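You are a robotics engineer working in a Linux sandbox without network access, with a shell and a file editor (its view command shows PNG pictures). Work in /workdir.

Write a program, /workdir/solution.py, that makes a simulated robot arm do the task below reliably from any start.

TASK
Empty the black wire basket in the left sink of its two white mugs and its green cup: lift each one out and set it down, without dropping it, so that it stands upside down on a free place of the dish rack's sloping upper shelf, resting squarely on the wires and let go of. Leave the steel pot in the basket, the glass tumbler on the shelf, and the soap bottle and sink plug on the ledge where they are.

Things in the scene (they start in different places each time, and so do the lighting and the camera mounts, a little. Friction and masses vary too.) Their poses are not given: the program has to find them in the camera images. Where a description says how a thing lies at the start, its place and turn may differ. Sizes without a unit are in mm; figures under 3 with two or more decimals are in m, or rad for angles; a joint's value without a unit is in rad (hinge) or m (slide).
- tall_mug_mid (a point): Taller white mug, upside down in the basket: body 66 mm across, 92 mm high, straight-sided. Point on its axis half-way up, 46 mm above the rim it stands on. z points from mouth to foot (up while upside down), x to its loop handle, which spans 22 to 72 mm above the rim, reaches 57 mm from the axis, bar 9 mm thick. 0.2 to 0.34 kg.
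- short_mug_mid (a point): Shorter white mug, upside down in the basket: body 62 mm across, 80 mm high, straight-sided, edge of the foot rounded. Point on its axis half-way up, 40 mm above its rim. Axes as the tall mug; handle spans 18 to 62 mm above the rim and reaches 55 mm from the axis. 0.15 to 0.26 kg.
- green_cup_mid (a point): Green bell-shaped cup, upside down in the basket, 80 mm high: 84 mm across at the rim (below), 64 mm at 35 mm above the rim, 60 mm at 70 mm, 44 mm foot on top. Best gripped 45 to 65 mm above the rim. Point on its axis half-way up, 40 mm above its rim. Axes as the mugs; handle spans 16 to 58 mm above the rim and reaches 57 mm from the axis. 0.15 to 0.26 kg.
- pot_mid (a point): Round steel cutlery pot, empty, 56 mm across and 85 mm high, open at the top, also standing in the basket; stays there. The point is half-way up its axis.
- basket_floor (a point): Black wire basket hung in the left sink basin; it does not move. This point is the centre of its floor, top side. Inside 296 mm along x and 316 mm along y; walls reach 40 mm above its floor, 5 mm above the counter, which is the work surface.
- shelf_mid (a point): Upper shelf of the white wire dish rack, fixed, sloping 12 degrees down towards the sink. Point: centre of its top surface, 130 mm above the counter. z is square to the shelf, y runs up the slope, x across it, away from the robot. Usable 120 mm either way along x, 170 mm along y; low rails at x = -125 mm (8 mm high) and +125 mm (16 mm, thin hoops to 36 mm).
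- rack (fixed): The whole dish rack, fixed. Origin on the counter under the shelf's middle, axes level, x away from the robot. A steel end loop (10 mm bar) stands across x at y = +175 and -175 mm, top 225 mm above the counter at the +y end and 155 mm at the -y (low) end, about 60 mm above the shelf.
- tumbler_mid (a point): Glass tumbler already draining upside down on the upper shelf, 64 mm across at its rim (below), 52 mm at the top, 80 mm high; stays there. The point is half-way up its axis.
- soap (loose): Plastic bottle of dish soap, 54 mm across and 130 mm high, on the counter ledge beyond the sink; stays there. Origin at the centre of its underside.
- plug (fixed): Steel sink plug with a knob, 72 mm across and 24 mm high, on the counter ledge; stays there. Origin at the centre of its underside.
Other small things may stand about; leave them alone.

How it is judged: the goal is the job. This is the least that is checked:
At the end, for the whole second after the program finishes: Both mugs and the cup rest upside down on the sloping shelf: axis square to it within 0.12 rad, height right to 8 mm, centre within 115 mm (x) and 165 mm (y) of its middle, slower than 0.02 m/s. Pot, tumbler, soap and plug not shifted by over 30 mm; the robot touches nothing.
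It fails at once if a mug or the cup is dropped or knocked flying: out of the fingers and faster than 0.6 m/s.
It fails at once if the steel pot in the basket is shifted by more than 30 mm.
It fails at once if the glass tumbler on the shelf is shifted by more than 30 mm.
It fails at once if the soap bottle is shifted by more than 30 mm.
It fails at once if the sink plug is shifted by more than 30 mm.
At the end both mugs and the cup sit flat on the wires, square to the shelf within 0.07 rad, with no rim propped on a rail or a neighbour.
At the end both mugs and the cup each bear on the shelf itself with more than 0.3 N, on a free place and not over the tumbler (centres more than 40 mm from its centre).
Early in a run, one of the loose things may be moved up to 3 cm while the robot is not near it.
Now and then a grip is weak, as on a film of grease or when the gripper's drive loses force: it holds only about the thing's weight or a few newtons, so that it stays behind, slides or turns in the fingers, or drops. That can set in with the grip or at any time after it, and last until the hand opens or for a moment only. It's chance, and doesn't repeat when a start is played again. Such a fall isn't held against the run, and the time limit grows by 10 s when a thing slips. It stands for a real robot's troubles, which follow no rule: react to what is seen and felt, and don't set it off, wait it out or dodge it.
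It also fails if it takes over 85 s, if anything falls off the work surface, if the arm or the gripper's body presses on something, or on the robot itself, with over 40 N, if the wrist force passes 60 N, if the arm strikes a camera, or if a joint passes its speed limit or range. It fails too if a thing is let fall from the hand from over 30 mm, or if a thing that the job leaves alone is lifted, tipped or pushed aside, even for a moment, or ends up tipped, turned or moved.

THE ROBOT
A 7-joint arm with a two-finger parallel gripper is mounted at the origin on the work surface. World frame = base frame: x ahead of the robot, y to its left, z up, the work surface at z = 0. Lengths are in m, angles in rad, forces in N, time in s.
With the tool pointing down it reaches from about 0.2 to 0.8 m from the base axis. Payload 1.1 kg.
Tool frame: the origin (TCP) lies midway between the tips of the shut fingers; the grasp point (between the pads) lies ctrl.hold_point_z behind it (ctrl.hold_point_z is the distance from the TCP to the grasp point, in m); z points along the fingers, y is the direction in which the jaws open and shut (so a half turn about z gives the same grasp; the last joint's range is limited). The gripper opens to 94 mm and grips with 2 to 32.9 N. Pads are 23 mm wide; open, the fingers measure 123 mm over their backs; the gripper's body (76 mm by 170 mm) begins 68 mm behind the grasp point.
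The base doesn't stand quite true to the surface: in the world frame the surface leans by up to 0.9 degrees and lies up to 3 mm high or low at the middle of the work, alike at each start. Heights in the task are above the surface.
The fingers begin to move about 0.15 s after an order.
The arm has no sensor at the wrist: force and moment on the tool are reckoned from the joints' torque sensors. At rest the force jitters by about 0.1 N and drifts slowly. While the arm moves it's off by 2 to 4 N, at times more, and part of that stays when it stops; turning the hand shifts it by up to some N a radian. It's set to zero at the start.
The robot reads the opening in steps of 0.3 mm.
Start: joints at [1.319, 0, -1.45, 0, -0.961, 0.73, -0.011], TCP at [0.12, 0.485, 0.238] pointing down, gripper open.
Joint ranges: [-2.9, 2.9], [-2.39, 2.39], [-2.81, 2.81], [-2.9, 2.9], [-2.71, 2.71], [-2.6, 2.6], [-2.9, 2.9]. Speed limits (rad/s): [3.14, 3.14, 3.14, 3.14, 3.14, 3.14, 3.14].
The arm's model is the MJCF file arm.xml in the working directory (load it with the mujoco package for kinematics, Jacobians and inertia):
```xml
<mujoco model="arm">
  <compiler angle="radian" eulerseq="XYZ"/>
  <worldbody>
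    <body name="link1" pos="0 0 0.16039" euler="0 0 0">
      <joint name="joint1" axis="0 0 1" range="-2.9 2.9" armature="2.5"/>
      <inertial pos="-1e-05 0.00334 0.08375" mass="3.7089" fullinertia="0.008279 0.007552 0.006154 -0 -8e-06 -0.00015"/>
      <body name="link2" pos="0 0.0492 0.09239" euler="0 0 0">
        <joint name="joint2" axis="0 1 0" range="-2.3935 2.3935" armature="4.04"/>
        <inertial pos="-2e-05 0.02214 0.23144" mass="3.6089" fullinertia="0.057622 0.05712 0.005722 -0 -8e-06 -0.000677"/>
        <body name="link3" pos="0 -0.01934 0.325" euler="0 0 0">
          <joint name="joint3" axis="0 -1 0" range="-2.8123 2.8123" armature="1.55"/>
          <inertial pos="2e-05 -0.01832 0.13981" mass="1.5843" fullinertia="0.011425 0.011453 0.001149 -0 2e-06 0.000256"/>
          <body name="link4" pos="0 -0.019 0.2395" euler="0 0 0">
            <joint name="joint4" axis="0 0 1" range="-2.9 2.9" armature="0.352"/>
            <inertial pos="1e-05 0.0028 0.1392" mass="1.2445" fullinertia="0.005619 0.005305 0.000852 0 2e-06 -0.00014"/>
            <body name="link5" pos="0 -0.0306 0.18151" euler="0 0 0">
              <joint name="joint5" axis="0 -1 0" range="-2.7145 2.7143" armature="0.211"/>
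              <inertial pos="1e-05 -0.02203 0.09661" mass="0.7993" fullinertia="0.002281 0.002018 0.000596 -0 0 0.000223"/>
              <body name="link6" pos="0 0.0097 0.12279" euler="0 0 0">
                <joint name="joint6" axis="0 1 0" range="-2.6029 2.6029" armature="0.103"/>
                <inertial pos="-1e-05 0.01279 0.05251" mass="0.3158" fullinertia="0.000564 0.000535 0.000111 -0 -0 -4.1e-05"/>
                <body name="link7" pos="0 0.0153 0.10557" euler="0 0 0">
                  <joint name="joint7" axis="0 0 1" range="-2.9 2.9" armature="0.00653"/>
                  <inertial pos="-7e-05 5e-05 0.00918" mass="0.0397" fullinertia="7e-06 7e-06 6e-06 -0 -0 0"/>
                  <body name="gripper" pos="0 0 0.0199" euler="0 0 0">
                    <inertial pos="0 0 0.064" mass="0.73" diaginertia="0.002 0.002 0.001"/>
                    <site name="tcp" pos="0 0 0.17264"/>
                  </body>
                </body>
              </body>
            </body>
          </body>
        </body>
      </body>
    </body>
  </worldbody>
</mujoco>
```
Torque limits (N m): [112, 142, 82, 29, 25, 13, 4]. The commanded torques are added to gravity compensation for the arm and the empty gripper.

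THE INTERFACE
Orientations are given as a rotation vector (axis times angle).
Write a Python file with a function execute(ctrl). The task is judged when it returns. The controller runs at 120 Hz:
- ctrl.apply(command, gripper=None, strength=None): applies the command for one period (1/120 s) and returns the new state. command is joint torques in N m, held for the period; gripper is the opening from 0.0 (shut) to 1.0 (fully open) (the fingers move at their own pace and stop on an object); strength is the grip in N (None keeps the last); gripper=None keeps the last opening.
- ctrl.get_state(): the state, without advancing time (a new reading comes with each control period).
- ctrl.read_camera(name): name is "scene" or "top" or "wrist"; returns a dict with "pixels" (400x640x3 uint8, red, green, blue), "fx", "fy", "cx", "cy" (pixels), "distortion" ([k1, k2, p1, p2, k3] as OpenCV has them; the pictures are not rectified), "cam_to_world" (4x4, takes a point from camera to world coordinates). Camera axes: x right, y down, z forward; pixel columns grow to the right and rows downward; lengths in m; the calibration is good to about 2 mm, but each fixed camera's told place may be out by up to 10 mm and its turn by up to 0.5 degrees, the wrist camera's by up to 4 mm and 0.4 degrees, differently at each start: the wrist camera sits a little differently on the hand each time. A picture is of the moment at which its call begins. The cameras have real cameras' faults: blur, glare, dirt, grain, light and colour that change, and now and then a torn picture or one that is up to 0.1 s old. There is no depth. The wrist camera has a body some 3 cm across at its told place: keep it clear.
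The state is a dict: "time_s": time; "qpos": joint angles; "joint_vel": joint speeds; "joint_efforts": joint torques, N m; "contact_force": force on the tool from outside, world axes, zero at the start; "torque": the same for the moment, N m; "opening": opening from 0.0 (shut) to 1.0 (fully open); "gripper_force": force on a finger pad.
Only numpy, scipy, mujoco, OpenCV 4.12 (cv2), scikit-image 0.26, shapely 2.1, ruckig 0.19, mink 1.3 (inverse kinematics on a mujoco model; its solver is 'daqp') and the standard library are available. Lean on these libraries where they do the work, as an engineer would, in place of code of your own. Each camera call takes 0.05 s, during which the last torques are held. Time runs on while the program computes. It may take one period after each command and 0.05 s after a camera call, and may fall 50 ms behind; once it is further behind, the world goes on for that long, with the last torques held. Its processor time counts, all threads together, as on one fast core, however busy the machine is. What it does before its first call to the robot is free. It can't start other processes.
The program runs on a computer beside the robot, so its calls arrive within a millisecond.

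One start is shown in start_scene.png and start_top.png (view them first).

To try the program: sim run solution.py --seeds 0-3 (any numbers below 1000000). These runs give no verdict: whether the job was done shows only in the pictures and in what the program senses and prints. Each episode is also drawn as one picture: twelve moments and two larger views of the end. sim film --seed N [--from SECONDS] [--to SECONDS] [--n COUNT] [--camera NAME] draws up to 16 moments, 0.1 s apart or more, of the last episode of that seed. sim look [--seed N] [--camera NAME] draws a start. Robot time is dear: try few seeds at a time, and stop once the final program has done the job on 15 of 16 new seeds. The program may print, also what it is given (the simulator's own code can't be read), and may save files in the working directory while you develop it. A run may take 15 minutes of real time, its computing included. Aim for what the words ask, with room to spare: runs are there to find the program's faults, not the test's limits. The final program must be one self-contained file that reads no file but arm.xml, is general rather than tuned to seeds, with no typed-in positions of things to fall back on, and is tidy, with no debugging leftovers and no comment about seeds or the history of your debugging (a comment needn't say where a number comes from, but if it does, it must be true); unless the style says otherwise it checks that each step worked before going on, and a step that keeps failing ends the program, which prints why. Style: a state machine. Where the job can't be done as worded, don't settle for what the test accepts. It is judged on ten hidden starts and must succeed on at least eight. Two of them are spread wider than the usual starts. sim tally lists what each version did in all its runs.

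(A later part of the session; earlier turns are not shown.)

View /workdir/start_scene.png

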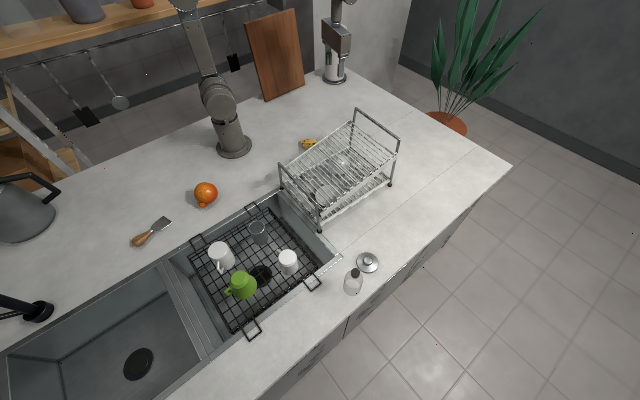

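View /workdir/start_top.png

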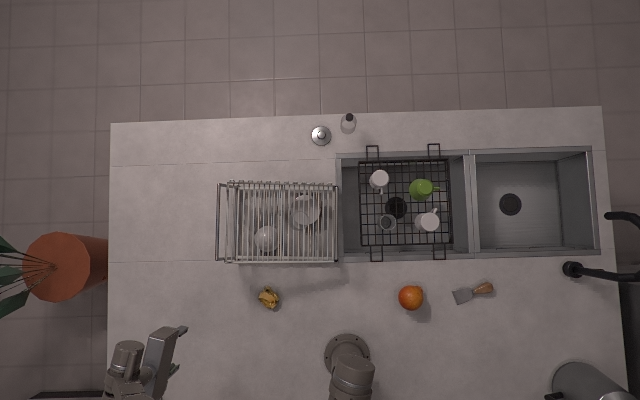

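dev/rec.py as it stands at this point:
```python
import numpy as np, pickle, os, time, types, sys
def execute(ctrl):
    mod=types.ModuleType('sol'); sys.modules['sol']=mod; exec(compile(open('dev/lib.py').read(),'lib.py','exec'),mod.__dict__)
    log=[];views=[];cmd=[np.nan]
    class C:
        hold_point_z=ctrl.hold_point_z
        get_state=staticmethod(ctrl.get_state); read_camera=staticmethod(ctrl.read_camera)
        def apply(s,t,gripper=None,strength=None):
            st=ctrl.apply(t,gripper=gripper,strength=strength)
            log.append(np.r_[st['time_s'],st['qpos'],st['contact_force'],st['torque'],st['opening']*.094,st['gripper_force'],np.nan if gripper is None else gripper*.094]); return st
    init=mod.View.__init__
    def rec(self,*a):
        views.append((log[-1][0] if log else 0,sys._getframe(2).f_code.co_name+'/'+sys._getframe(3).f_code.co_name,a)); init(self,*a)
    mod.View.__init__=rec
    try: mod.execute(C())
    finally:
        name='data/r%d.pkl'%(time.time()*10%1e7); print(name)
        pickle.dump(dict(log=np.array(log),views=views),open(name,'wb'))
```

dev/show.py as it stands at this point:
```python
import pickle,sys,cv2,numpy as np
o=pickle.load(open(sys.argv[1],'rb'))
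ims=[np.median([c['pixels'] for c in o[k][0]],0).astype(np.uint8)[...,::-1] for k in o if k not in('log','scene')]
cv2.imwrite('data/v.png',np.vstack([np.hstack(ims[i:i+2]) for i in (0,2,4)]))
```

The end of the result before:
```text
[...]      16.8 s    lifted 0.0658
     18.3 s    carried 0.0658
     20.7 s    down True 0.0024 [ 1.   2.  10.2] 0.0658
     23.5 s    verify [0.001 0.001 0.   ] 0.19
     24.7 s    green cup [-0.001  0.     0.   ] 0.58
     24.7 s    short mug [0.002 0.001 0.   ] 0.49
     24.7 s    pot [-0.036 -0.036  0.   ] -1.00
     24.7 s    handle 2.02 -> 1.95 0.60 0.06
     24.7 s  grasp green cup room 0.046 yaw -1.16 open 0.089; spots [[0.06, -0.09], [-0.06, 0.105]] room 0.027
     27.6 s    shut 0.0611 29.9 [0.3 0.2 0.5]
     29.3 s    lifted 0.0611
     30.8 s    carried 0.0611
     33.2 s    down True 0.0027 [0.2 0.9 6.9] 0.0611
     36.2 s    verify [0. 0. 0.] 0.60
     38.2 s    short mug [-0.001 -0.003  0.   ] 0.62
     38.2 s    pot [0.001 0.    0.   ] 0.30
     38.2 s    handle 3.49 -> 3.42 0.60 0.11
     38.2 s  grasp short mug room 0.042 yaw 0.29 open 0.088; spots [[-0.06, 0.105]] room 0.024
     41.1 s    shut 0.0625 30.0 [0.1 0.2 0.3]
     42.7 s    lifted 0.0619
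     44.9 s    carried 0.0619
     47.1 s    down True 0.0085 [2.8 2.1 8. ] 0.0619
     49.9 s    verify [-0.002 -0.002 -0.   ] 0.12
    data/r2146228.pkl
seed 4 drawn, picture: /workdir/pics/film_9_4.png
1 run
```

```bash
cd /workdir; cat > dev/sv.py <<'E'
import pickle,sys,cv2,numpy as np
o=pickle.load(open(sys.argv[1],'rb'));t0=float(sys.argv[2]);t1=float(sys.argv[3]);sc=float(sys.argv[4]) if len(sys.argv)>4 else .6
ims=[]
for t,n,a in o['views']:
    if t0<=t<=t1:
        im=cv2.resize(a[0][-1]['pixels'][...,::-1],None,fx=sc,fy=sc,interpolation=cv2.INTER_AREA);cv2.putText(im,'%.1f %s'%(t,n),(3,14),0,.5,(0,255,255));ims.append(im)
k=int(1600//(640*sc))
while len(ims)%k: ims.append(ims[0]*0)
cv2.imwrite('data/v.png',np.vstack([np.hstack(ims[i:i+k]) for i in range(0,len(ims),k)]))
E
python3 dev/sv.py data/r2146228.pkl 11 99
```

View /workdir/data/v.png

View /workdir/pics/film_9_4.png

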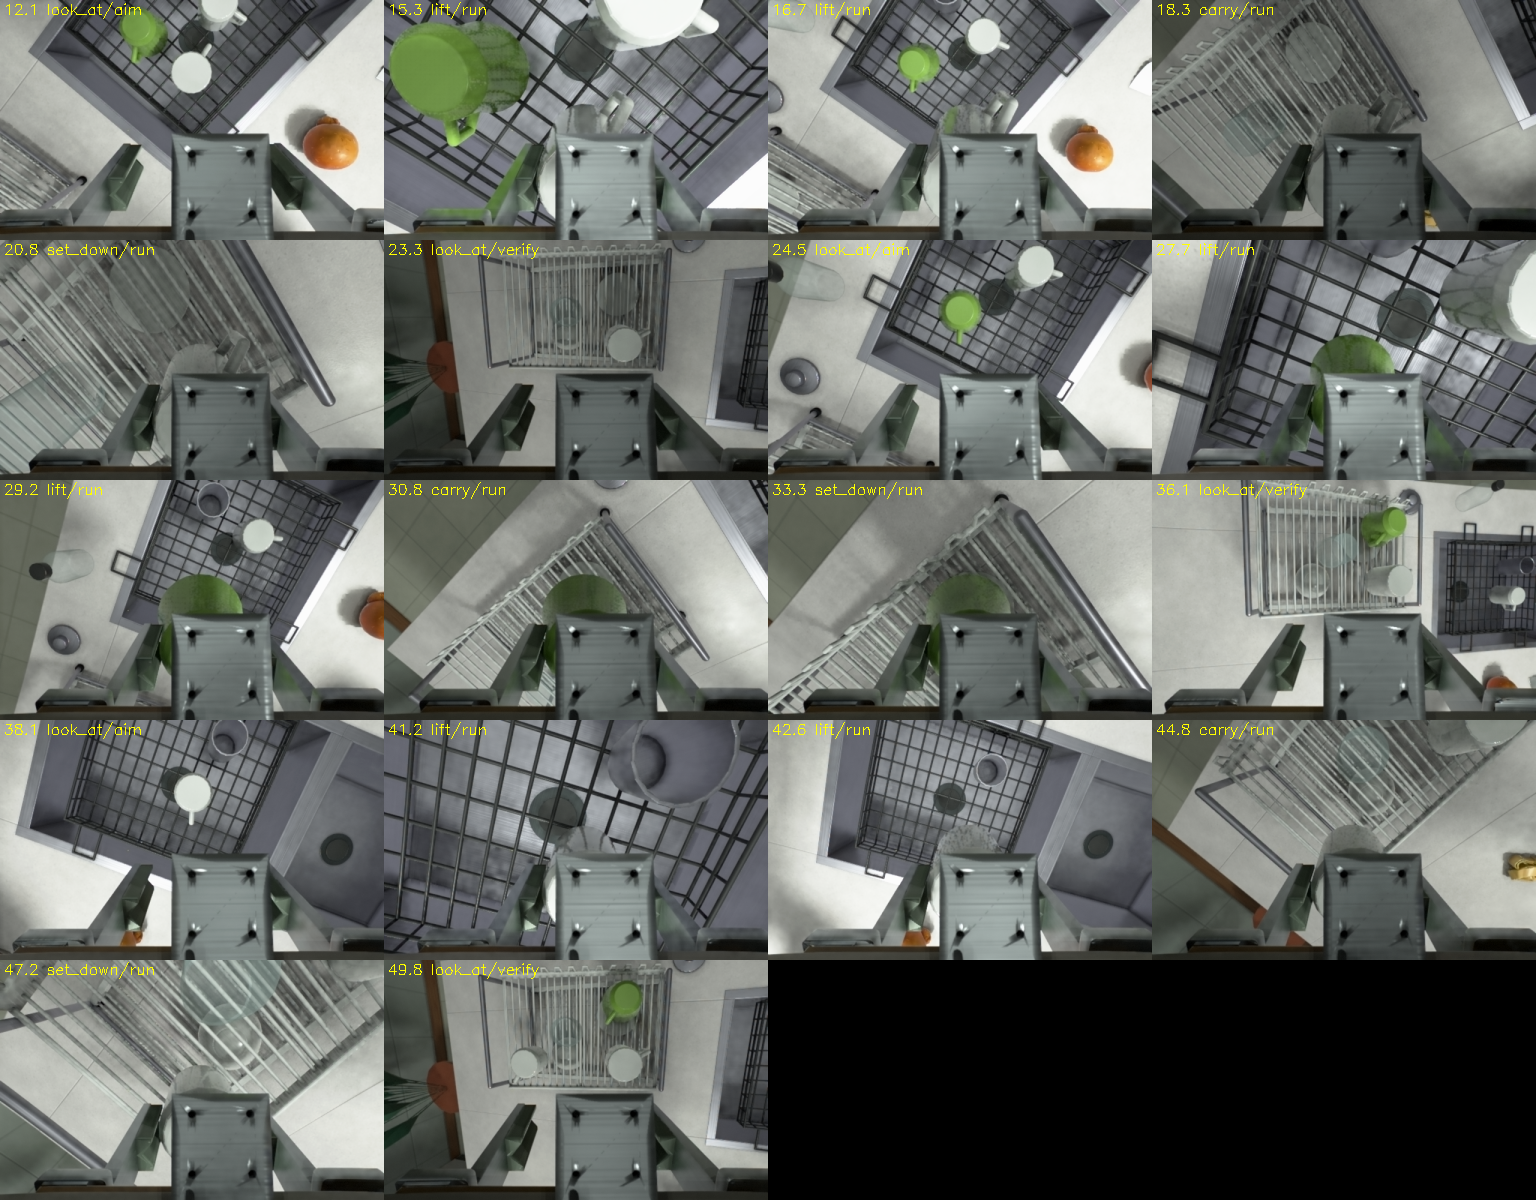

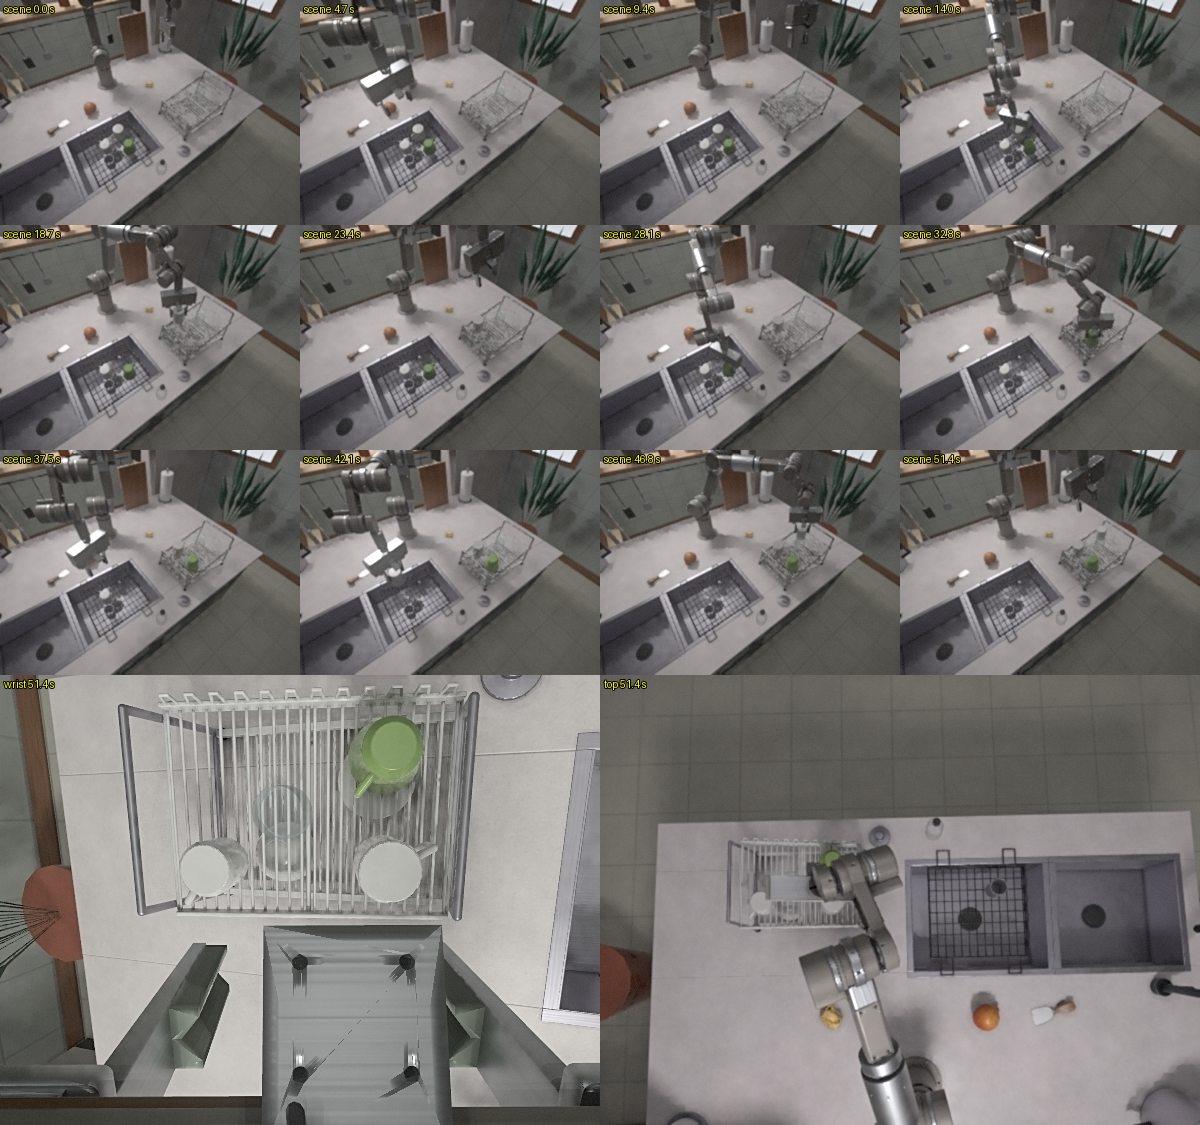

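```bash
cd /workdir; cat > dev/pl.py <<'E'
import pickle,sys,numpy as np,mujoco
np.set_printoptions(precision=2,suppress=True,linewidth=200)
L=pickle.load(open(sys.argv[1],'rb'))['log'];t0,t1=map(float,sys.argv[2:4]);k=int(sys.argv[4])
m=mujoco.MjModel.from_xml_path('arm.xml');d=mujoco.MjData(m)
L=L[(L[:,0]>=t0)&(L[:,0]<=t1)]
for i in range(0,len(L),k):
    r=L[i];d.qpos[:]=r[1:8];mujoco.mj_kinematics(m,d);a=L[i:i+k].mean(0)
    print('%.2f'%r[0],(d.site_xpos[0]*1e3).round(),'F',a[8:11],'T',a[11:14],'open %.1f grip %.1f'%(r[14]*1e3,a[15]))
E
python3 dev/pl.py data/r2146228.pkl 40.2 47.8 12; sim run dev/rec.py --seeds 8-11 | grep -v "^ *[0-9.]* s    \(green\|tall\|short\|pot\)"| sed 's/np.float..//g;s/array//g'
```

```text
40.20 [ 514. -259.    7.] F [0.64 3.82 1.21] T [ 0.65 -0.14  0.1 ] open 87.9 grip 0.0
40.30 [ 514. -259.    7.] F [0.67 3.73 1.15] T [ 0.63 -0.15  0.1 ] open 87.9 grip 0.0
40.40 [ 514. -259.    7.] F [0.71 3.71 1.14] T [ 0.63 -0.14  0.1 ] open 87.9 grip 0.0
40.50 [ 514. -259.    7.] F [0.67 3.82 1.3 ] T [ 0.65 -0.14  0.09] open 77.0 grip 6.4
40.60 [ 514. -259.    7.] F [0.77 4.06 1.56] T [ 0.74 -0.15  0.08] open 62.5 grip 30.0
40.70 [ 514. -259.    7.] F [0.76 4.08 1.53] T [ 0.74 -0.15  0.08] open 62.5 grip 30.0
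40.80 [ 514. -259.    7.] F [0.74 4.09 1.56] T [ 0.73 -0.15  0.08] open 62.5 grip 30.0
40.90 [ 514. -259.    7.] F [0.83 4.09 1.53] T [ 0.74 -0.15  0.08] open 62.5 grip 30.0
41.00 [ 514. -259.    7.] F [0.76 4.12 1.55] T [ 0.74 -0.15  0.08] open 62.5 grip 30.0
41.10 [ 514. -259.    7.] F [0.76 4.09 1.48] T [ 0.73 -0.15  0.08] open 62.5 grip 29.6
41.20 [ 514. -259.    7.] F [0.88 3.92 0.78] T [ 0.7  -0.17  0.08] open 62.5 grip 17.8
41.35 [ 513. -258.    7.] F [ 0.95  3.03 -2.58] T [ 0.5  -0.15  0.06] open 62.7 grip 22.4
41.45 [ 513. -258.   16.] F [ 2.21  2.93 -4.05] T [ 0.42 -0.31  0.  ] open 61.9 grip 30.0
41.55 [ 513. -258.   36.] F [ 1.82  2.31 -3.09] T [ 0.34 -0.27 -0.01] open 61.9 grip 30.0
41.65 [ 513. -258.   68.] F [ 1.44  2.83 -2.81] T [ 0.39 -0.2   0.03] open 61.9 grip 30.0
41.75 [ 514. -258.  103.] F [ 2.71  3.21 -3.14] T [ 0.44 -0.37 -0.02] open 61.9 grip 30.0
41.85 [ 513. -258.  138.] F [ 0.6   2.62 -1.69] T [ 0.43 -0.11  0.06] open 61.9 grip 30.0
41.95 [ 513. -258.  173.] F [ 0.31  3.63 -2.07] T [ 0.56 -0.05  0.11] open 61.9 grip 30.0
42.05 [ 513. -258.  208.] F [ 0.51  3.9  -1.18] T [ 0.63 -0.08  0.12] open 61.9 grip 30.0
42.15 [ 513. -258.  241.] F [ 2.03  2.82 -0.76] T [ 0.45 -0.31  0.01] open 61.9 grip 30.0
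42.25 [ 513. -258.  264.] F [ 2.24  3.26 -0.54] T [ 0.53 -0.35  0.01] open 61.9 grip 30.0
42.35 [ 513. -258.  275.] F [ 1.52  2.72 -0.93] T [ 0.45 -0.25  0.02] open 61.9 grip 30.0
42.45 [ 513. -258.  276.] F [ 1.65  2.76 -1.58] T [ 0.45 -0.26  0.02] open 61.9 grip 30.0
42.55 [ 513. -258.  276.] F [ 1.63  2.8  -1.51] T [ 0.46 -0.26  0.03] open 61.9 grip 30.0
42.70 [ 513. -258.  276.] F [ 1.88  2.19 -1.61] T [ 0.39 -0.29  0.01] open 61.9 grip 30.0
42.80 [ 513. -257.  277.] F [ 1.89  1.64 -1.21] T [ 0.36 -0.3   0.01] open 61.9 grip 30.0
42.90 [ 514. -245.  277.] F [ 1.67  1.64 -2.4 ] T [ 0.3  -0.25  0.03] open 61.9 grip 30.0
43.00 [ 516. -222.  278.] F [ 2.19  2.07 -2.29] T [ 0.35 -0.32  0.03] open 61.9 grip 30.0
43.10 [ 519. -186.  280.] F [ 1.6   2.16 -2.75] T [ 0.3  -0.2   0.04] open 61.9 grip 30.0
43.20 [ 522. -143.  283.] F [ 1.12  3.25 -3.32] T [ 0.42 -0.1   0.1 ] open 61.9 grip 30.0
43.30 [525. -98. 285.] F [ 1.34  3.62 -2.2 ] T [ 0.5  -0.17  0.13] open 61.9 grip 30.0
43.40 [528. -53. 287.] F [ 1.72  3.37 -1.99] T [ 0.46 -0.24  0.11] open 61.9 grip 30.0
43.50 [532.  -8. 290.] F [ 2.66  3.52 -1.33] T [ 0.49 -0.4   0.1 ] open 61.9 grip 30.0
43.60 [535.  37. 292.] F [ 1.36  4.15 -1.82] T [ 0.54 -0.19  0.19] open 61.9 grip 30.0
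43.70 [539.  81. 295.] F [ 2.34  3.39 -2.55] T [ 0.38 -0.27  0.12] open 61.9 grip 30.0
43.80 [542. 126. 297.] F [ 3.18  3.39 -2.27] T [ 0.4  -0.42  0.1 ] open 61.9 grip 30.0
43.90 [545. 171. 300.] F [ 3.73  3.75 -2.23] T [ 0.43 -0.51  0.11] open 61.9 grip 30.0
44.00 [548. 216. 302.] F [ 2.93  4.31 -2.43] T [ 0.48 -0.39  0.17] open 61.9 grip 30.0
44.10 [552. 261. 304.] F [ 3.11  3.91 -1.8 ] T [ 0.44 -0.44  0.15] open 61.9 grip 30.0
44.20 [555. 305. 307.] F [ 2.46  4.8  -2.39] T [ 0.51 -0.35  0.18] open 61.9 grip 30.0
44.30 [558. 346. 309.] F [ 2.65  6.04 -0.97] T [ 0.71 -0.46  0.23] open 61.9 grip 30.0
44.40 [560. 376. 310.] F [ 3.19  5.29 -2.3 ] T [ 0.56 -0.46  0.17] open 61.9 grip 30.0
44.50 [561. 394. 311.] F [ 3.43  4.94 -0.16] T [ 0.56 -0.62  0.15] open 61.9 grip 30.0
44.60 [562. 400. 312.] F [3.61 4.17 0.72] T [ 0.49 -0.69  0.15] open 61.9 grip 30.0
44.70 [562. 400. 312.] F [3.52 4.   0.47] T [ 0.48 -0.68  0.15] open 61.9 grip 30.0
44.80 [562. 400. 312.] F [3.52 3.99 0.41] T [ 0.47 -0.67  0.15] open 61.9 grip 30.0
44.95 [562. 400. 312.] F [3.33 4.   0.75] T [ 0.49 -0.65  0.16] open 61.9 grip 30.0
45.05 [562. 401. 310.] F [3.82 4.04 0.42] T [ 0.49 -0.66  0.16] open 61.9 grip 30.0
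45.15 [562. 403. 300.] F [ 1.89  2.9  -0.88] T [ 0.28 -0.32  0.13] open 61.9 grip 30.0
45.25 [562. 407. 282.] F [ 3.32  2.98 -1.07] T [ 0.28 -0.56  0.1 ] open 61.9 grip 30.0
45.35 [562. 411. 262.] F [ 3.39  3.94 -0.92] T [ 0.44 -0.59  0.15] open 61.9 grip 30.0
45.45 [562. 415. 244.] F [ 3.69  4.41 -0.75] T [ 0.5  -0.69  0.16] open 61.9 grip 30.0
45.55 [562. 417. 233.] F [ 3.05  4.76 -0.99] T [ 0.56 -0.56  0.2 ] open 61.9 grip 30.0
45.65 [562. 418. 232.] F [ 3.12  4.88 -0.25] T [ 0.61 -0.57  0.21] open 61.9 grip 30.0
45.75 [562. 418. 232.] F [2.95 4.86 0.11] T [ 0.6  -0.55  0.21] open 61.9 grip 30.0
45.85 [562. 418. 231.] F [ 2.82  4.11 -0.17] T [ 0.49 -0.53  0.18] open 61.9 grip 30.0
45.95 [562. 418. 228.] F [ 2.27  4.26 -0.87] T [ 0.49 -0.42  0.19] open 61.9 grip 30.0
46.05 [562. 419. 225.] F [ 1.61  4.29 -2.2 ] T [ 0.46 -0.23  0.21] open 61.9 grip 30.0
46.15 [562. 420. 222.] F [ 1.48  4.22 -2.  ] T [ 0.46 -0.23  0.2 ] open 61.9 grip 30.0
46.25 [562. 420. 219.] F [ 1.77  4.27 -1.26] T [ 0.49 -0.31  0.21] open 61.9 grip 30.0
46.35 [562. 421. 216.] F [ 1.83  3.91 -1.03] T [ 0.43 -0.33  0.18] open 61.9 grip 30.0
46.45 [562. 422. 213.] F [ 1.82  3.75 -1.78] T [ 0.39 -0.29  0.17] open 61.9 grip 30.0
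46.55 [562. 422. 210.] F [ 2.06  3.76 -1.73] T [ 0.39 -0.33  0.17] open 61.9 grip 30.0
46.65 [562. 423. 208.] F [ 2.71  4.37 -1.01] T [ 0.5  -0.47  0.18] open 61.9 grip 30.0
46.75 [562. 424. 205.] F [ 3.1   5.14 -0.84] T [ 0.62 -0.53  0.22] open 61.9 grip 30.0
46.85 [562. 424. 202.] F [3.1  2.92 5.29] T [ 0.34 -0.45  0.26] open 61.9 grip 30.0
46.95 [562. 424. 201.] F [2.79 2.11 8.04] T [ 0.25 -0.35  0.28] open 61.9 grip 30.0
47.05 [562. 424. 201.] F [2.78 2.01 8.02] T [ 0.23 -0.34  0.28] open 61.9 grip 30.0
47.15 [562. 424. 201.] F [2.78 1.98 7.95] T [ 0.23 -0.34  0.28] open 61.9 grip 30.0
47.30 [562. 424. 201.] F [2.73 1.96 7.99] T [ 0.23 -0.34  0.28] open 61.9 grip 30.0
47.40 [562. 424. 201.] F [2.69 3.76 3.  ] T [ 0.5  -0.45  0.21] open 61.9 grip 6.1
47.50 [562. 424. 201.] F [2.25 4.13 1.29] T [ 0.55 -0.42  0.18] open 72.5 grip 0.0
47.60 [562. 424. 200.] F [2.19 4.24 1.09] T [ 0.56 -0.4   0.2 ] open 77.3 grip 0.0
47.70 [562. 424. 201.] F [2.21 4.24 1.  ] T [ 0.57 -0.39  0.2 ] open 77.9 grip 0.0
47.80 [562. 424. 201.] F [2.25 4.38 0.99] T [ 0.58 -0.4   0.2 ] open 77.9 grip 0.0
seed 8: ran (53.4 s, 0.99 s of it while the program computed)
  peaks (forces smoothed over 0.04 s; joint_speed as a share of its limit): {'wrist_N': 9.15, 'joint_speed': 0.71}
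  printed:
      0.5 s  basket at [ 0.512 -0.172], rack at [0.454 0.23 ]
      6.1 s  {'green cup': (0.59, 0.6), 'tall mug': (0.53, 0.5), 'short mug': (0.61, 0.61), 'pot': (0.41, 0.39)}
      6.1 s  [ 0.     -0.0015  0.    ] {'green cup': (([ 0.584, -0.239, -0.035]), (3.84)), 'tall mug': (([ 0.55 , -0.074, -0.035]), (4.05)), 'short mug': (([ 0.468, -0.202, -0.035]), (6.0)), 'pot': (([ 0.441, -0.098, -0.035]), 0.0)}
     10.6 s  rack [0.449 0.237 0.13 ] -0.081 tumbler at [ 0.015 -0.066] on the shelf, lead 19.4
     12.8 s    handle 4.05 -> 4.05 0.46 0.08
     12.8 s  grasp tall mug room 0.047 yaw 0.87 open 0.092; spots [[-0.06, 0.105], [0.045, 0.06], [-0.06, 0.0]] room 0.022
     15.7 s    shut 0.0661 30.0 [0.1 0.  0. ]
     17.3 s    lifted 0.0661
     19.1 s    carried 0.0661
     21.4 s    down True 0.0050 [1.2 3.7 4.2] 0.0661
     24.3 s    verify [-0.001  0.001  0.   ] 0.17
     25.6 s    handle 6.00 -> 6.00 0.60 0.26
     25.6 s  grasp short mug room 0.026 yaw -0.29 open 0.088; spots [[-0.06, 0.0], [0.045, 0.06]] room 0.025
     28.5 s    shut 0.0625 30.0 [-0.1 -0.  -0.1]
     30.1 s    lifted 0.0625
     31.8 s    carried 0.0625
     34.1 s    down True 0.0047 [ 4.9 -5.2  5.1] 0.0625
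     37.8 s    verify [-0.001 -0.002 -0.   ] 0.17
     39.9 s    handle 3.84 -> 3.84 0.60 0.04
     39.9 s  grasp green cup room 0.047 yaw 0.69 open 0.089; spots [[0.045, 0.045]] room 0.030
     42.7 s    shut 0.0611 30.0 [-0.9  0.5  1.1]
     44.3 s    lifted 0.0611
     46.1 s    carried 0.0611
     48.4 s    down True 0.0053 [ 2.4 -3.2  6.9] 0.0611
     51.9 s    verify [-0.001  0.001  0.   ] 0.61
    data/r2147415.pkl
seed 9: ran (54.12 s, 1.0 s of it while the program computed)
  peaks (forces smoothed over 0.04 s; joint_speed as a share of its limit): {'wrist_N': 9.11, 'joint_speed': 0.71}
  printed:
      0.5 s  basket at [ 0.54  -0.236], rack at [0.457 0.297]
      6.2 s  {'green cup': (0.57, 0.56), 'tall mug': (0.37, 0.38), 'short mug': (0.48, 0.41), 'pot': (0.43, 0.46)}
      6.2 s  [0.002  0.0015 0.    ] {'green cup': (([ 0.614, -0.198, -0.035]), (2.79)), 'tall mug': (([ 0.579, -0.31 , -0.035]), (3.91)), 'short mug': (([ 0.462, -0.155, -0.035]), (3.91)), 'pot': (([ 0.473, -0.304, -0.035]), 0.0)}
     10.5 s  rack [0.45  0.292 0.13 ] 0.096 tumbler at [-0.015  0.012] on the shelf, lead 15.7
     13.1 s    handle 3.91 -> 3.91 0.42 0.17
     13.1 s  grasp tall mug room 0.032 yaw 0.75 open 0.092; spots [[0.06, 0.105], [0.045, -0.09], [-0.06, 0.105]] room 0.022
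     16.0 s    shut 0.0661 30.0 [-0.4 -0.2  0.7]
     17.6 s    lifted 0.0661
     19.8 s    carried 0.0661
     22.1 s    down True 0.0064 [-2.  -0.   2.6] 0.0661
     25.5 s    verify [-0.     0.004  0.001] 0.14
     26.7 s    handle 2.79 -> 2.79 0.60 0.06
     26.7 s  grasp green cup room 0.047 yaw -0.35 open 0.089; spots [[0.045, -0.09], [-0.06, 0.105]] room 0.033
     29.6 s    shut 0.0611 29.9 [-0.2 -0.7 -0.5]
     31.2 s    lifted 0.0611
     33.0 s    carried 0.0611
     35.3 s    down True 0.0044 [-0.2 -4.8  4.8] 0.0611
     39.0 s    verify [ 0.    -0.002 -0.   ] 0.61
     41.0 s    handle 3.91 -> 3.98 0.41 0.20
     41.0 s  grasp short mug room 0.045 yaw 0.84 open 0.088; spots [[-0.06, 0.105]] room 0.024
     43.9 s    shut 0.0625 30.0 [ 0.2 -0.  -0.3]
     45.5 s    lifted 0.0625
     47.4 s    carried 0.0625
     49.7 s    down True 0.0052 [-4.2 -4.8  6.9] 0.0625
     52.6 s    verify [-0.001  0.004  0.001] 0.16
    data/r2147416.pkl
seed 10: ran (55.81 s, 0.94 s of it while the program computed)
  peaks (forces smoothed over 0.04 s; joint_speed as a share of its limit): {'wrist_N': 9.28, 'joint_speed': 0.71}
  printed:
      0.5 s  basket at [ 0.532 -0.244], rack at [0.461 0.301]
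      6.2 s  {'green cup': (0.59, 0.61), 'tall mug': (0.38, 0.42), 'short mug': (0.46, 0.55), 'pot': (0.48, 0.53)}
      6.2 s  [-0.0035 -0.002   0.    ] {'green cup': (([ 0.594, -0.308, -0.035]), (0.77)), 'tall mug': (([ 0.6  , -0.201, -0.035]), (4.19)), 'short mug': (([ 0.472, -0.33 , -0.035]), (4.12)), 'pot': (([ 0.474, -0.171, -0.035]), 0.0)}
     10.6 s  rack [0.461 0.297 0.13 ] -0.042 tumbler at [-0.042 -0.054] on the shelf, lead 18.5
     12.9 s    handle 4.19 -> 4.12 0.60 0.16
     12.9 s  grasp tall mug room 0.018 yaw -2.04 open 0.092; spots [[-0.06, 0.105], [0.045, 0.045], [0.06, -0.09]] room 0.022
     16.9 s    shut 0.0658 30.0 [-0.6  0.7  0.4]
     18.5 s    lifted 0.0658
     20.8 s    carried 0.0658
     23.1 s    down True 0.0054 [-1.4 -4.   4.8] 0.0658
     26.5 s    verify [-0.001  0.001  0.   ] 0.10
     28.1 s    handle 0.77 -> 0.77 0.60 0.10
     28.1 s  grasp green cup room 0.047 yaw 0.76 open 0.089; spots [[0.045, 0.045], [0.06, -0.09]] room 0.039
     30.9 s    shut 0.0611 30.0 [-0.4  0.7  1.8]
     32.6 s    lifted 0.0611
     34.7 s    carried 0.0611
     36.9 s    down True 0.0055 [-0.4 -6.3  7.9] 0.0611
     40.9 s    verify [ 0.002 -0.001 -0.   ] 0.62
     42.9 s    handle 4.12 -> 4.19 0.33 0.06
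     42.9 s  grasp short mug room 0.045 yaw -2.09 open 0.088; spots [[0.06, -0.09]] room 0.027
     45.7 s    shut 0.0625 30.0 [-0.9  0.6  1.7]
     47.3 s    lifted 0.0625
     49.2 s    carried 0.0625
     51.5 s    down True 0.0038 [-1.1 -5.1  8.3] 0.0625
     54.3 s    verify [-0.002  0.001  0.   ] 0.29
    data/r2147413.pkl
seed 11: ran (52.13 s, 0.96 s of it while the program computed)
  peaks (forces smoothed over 0.04 s; joint_speed as a share of its limit): {'wrist_N': 9.39, 'joint_speed': 0.7}
  printed:
      0.5 s  basket at [ 0.492 -0.216], rack at [0.482 0.297]
      6.2 s  {'green cup': (0.53, 0.54), 'tall mug': (0.58, 0.56), 'short mug': (0.64, 0.48), 'pot': (0.28, 0.33)}
      6.2 s  [ 0.003  -0.0035  0.    ] {'green cup': (([ 0.455, -0.258, -0.035]), (6.0)), 'tall mug': (([ 0.559, -0.176, -0.035]), (3.28)), 'short mug': (([ 0.472, -0.136, -0.035]), (4.82)), 'pot': (([ 0.573, -0.291, -0.035]), 0.0)}
     10.5 s  rack [0.495 0.296 0.13 ] 0.020 tumbler at [-0.006 -0.048] on the shelf, lead 18.6
     12.8 s    handle 3.28 -> 6.14 0.26 0.14
     12.8 s  grasp tall mug room 0.026 yaw -0.18 open 0.092; spots [[0.06, 0.045], [-0.045, 0.09], [0.075, -0.105]] room 0.024
     15.7 s    shut 0.0661 30.0 [-0.1 -0.8  0. ]
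     17.4 s    lifted 0.0661
     19.2 s    carried 0.0661
     21.5 s    down True 0.0038 [-1.5 -1.   7.7] 0.0661
     24.4 s    verify [-0.002 -0.001 -0.   ] 0.18
     25.9 s    handle 6.00 -> 6.00 0.60 0.14
     25.9 s  grasp green cup room 0.019 yaw -0.79 open 0.089; spots [[-0.045, 0.09], [0.075, -0.105]] room 0.032
     28.9 s    shut 0.0611 29.9 [-0.5  0.4 -0.4]
     30.5 s    lifted 0.0611
     32.6 s    carried 0.0611
     34.9 s    down True 0.0048 [-3.9 -3.5  7. ] 0.0611
     38.0 s    verify [ 0.001 -0.001 -0.   ] 0.56
     39.7 s    handle 4.82 -> 4.82 0.60 0.23
     39.7 s  grasp short mug room 0.044 yaw -1.44 open 0.088; spots [[0.075, -0.105]] room 0.008
     42.5 s    shut 0.0625 30.0 [ 0.2  0.5 -0.5]
     44.1 s    lifted 0.0625
     45.6 s    carried 0.0625
     47.8 s    down True 0.0076 [-4.6  0.8 10.4] 0.0625
     50.6 s    verify [-0.006  0.001  0.   ] 0.27
    data/r2147370.pkl
seed 8 drawn, picture: /workdir/pics/film_13_8.png
seed 9 drawn, picture: /workdir/pics/film_13_9.png
seed 10 drawn, picture: /workdir/pics/film_13_10.png
seed 11 drawn, picture: /workdir/pics/film_13_11.png
4 run
```

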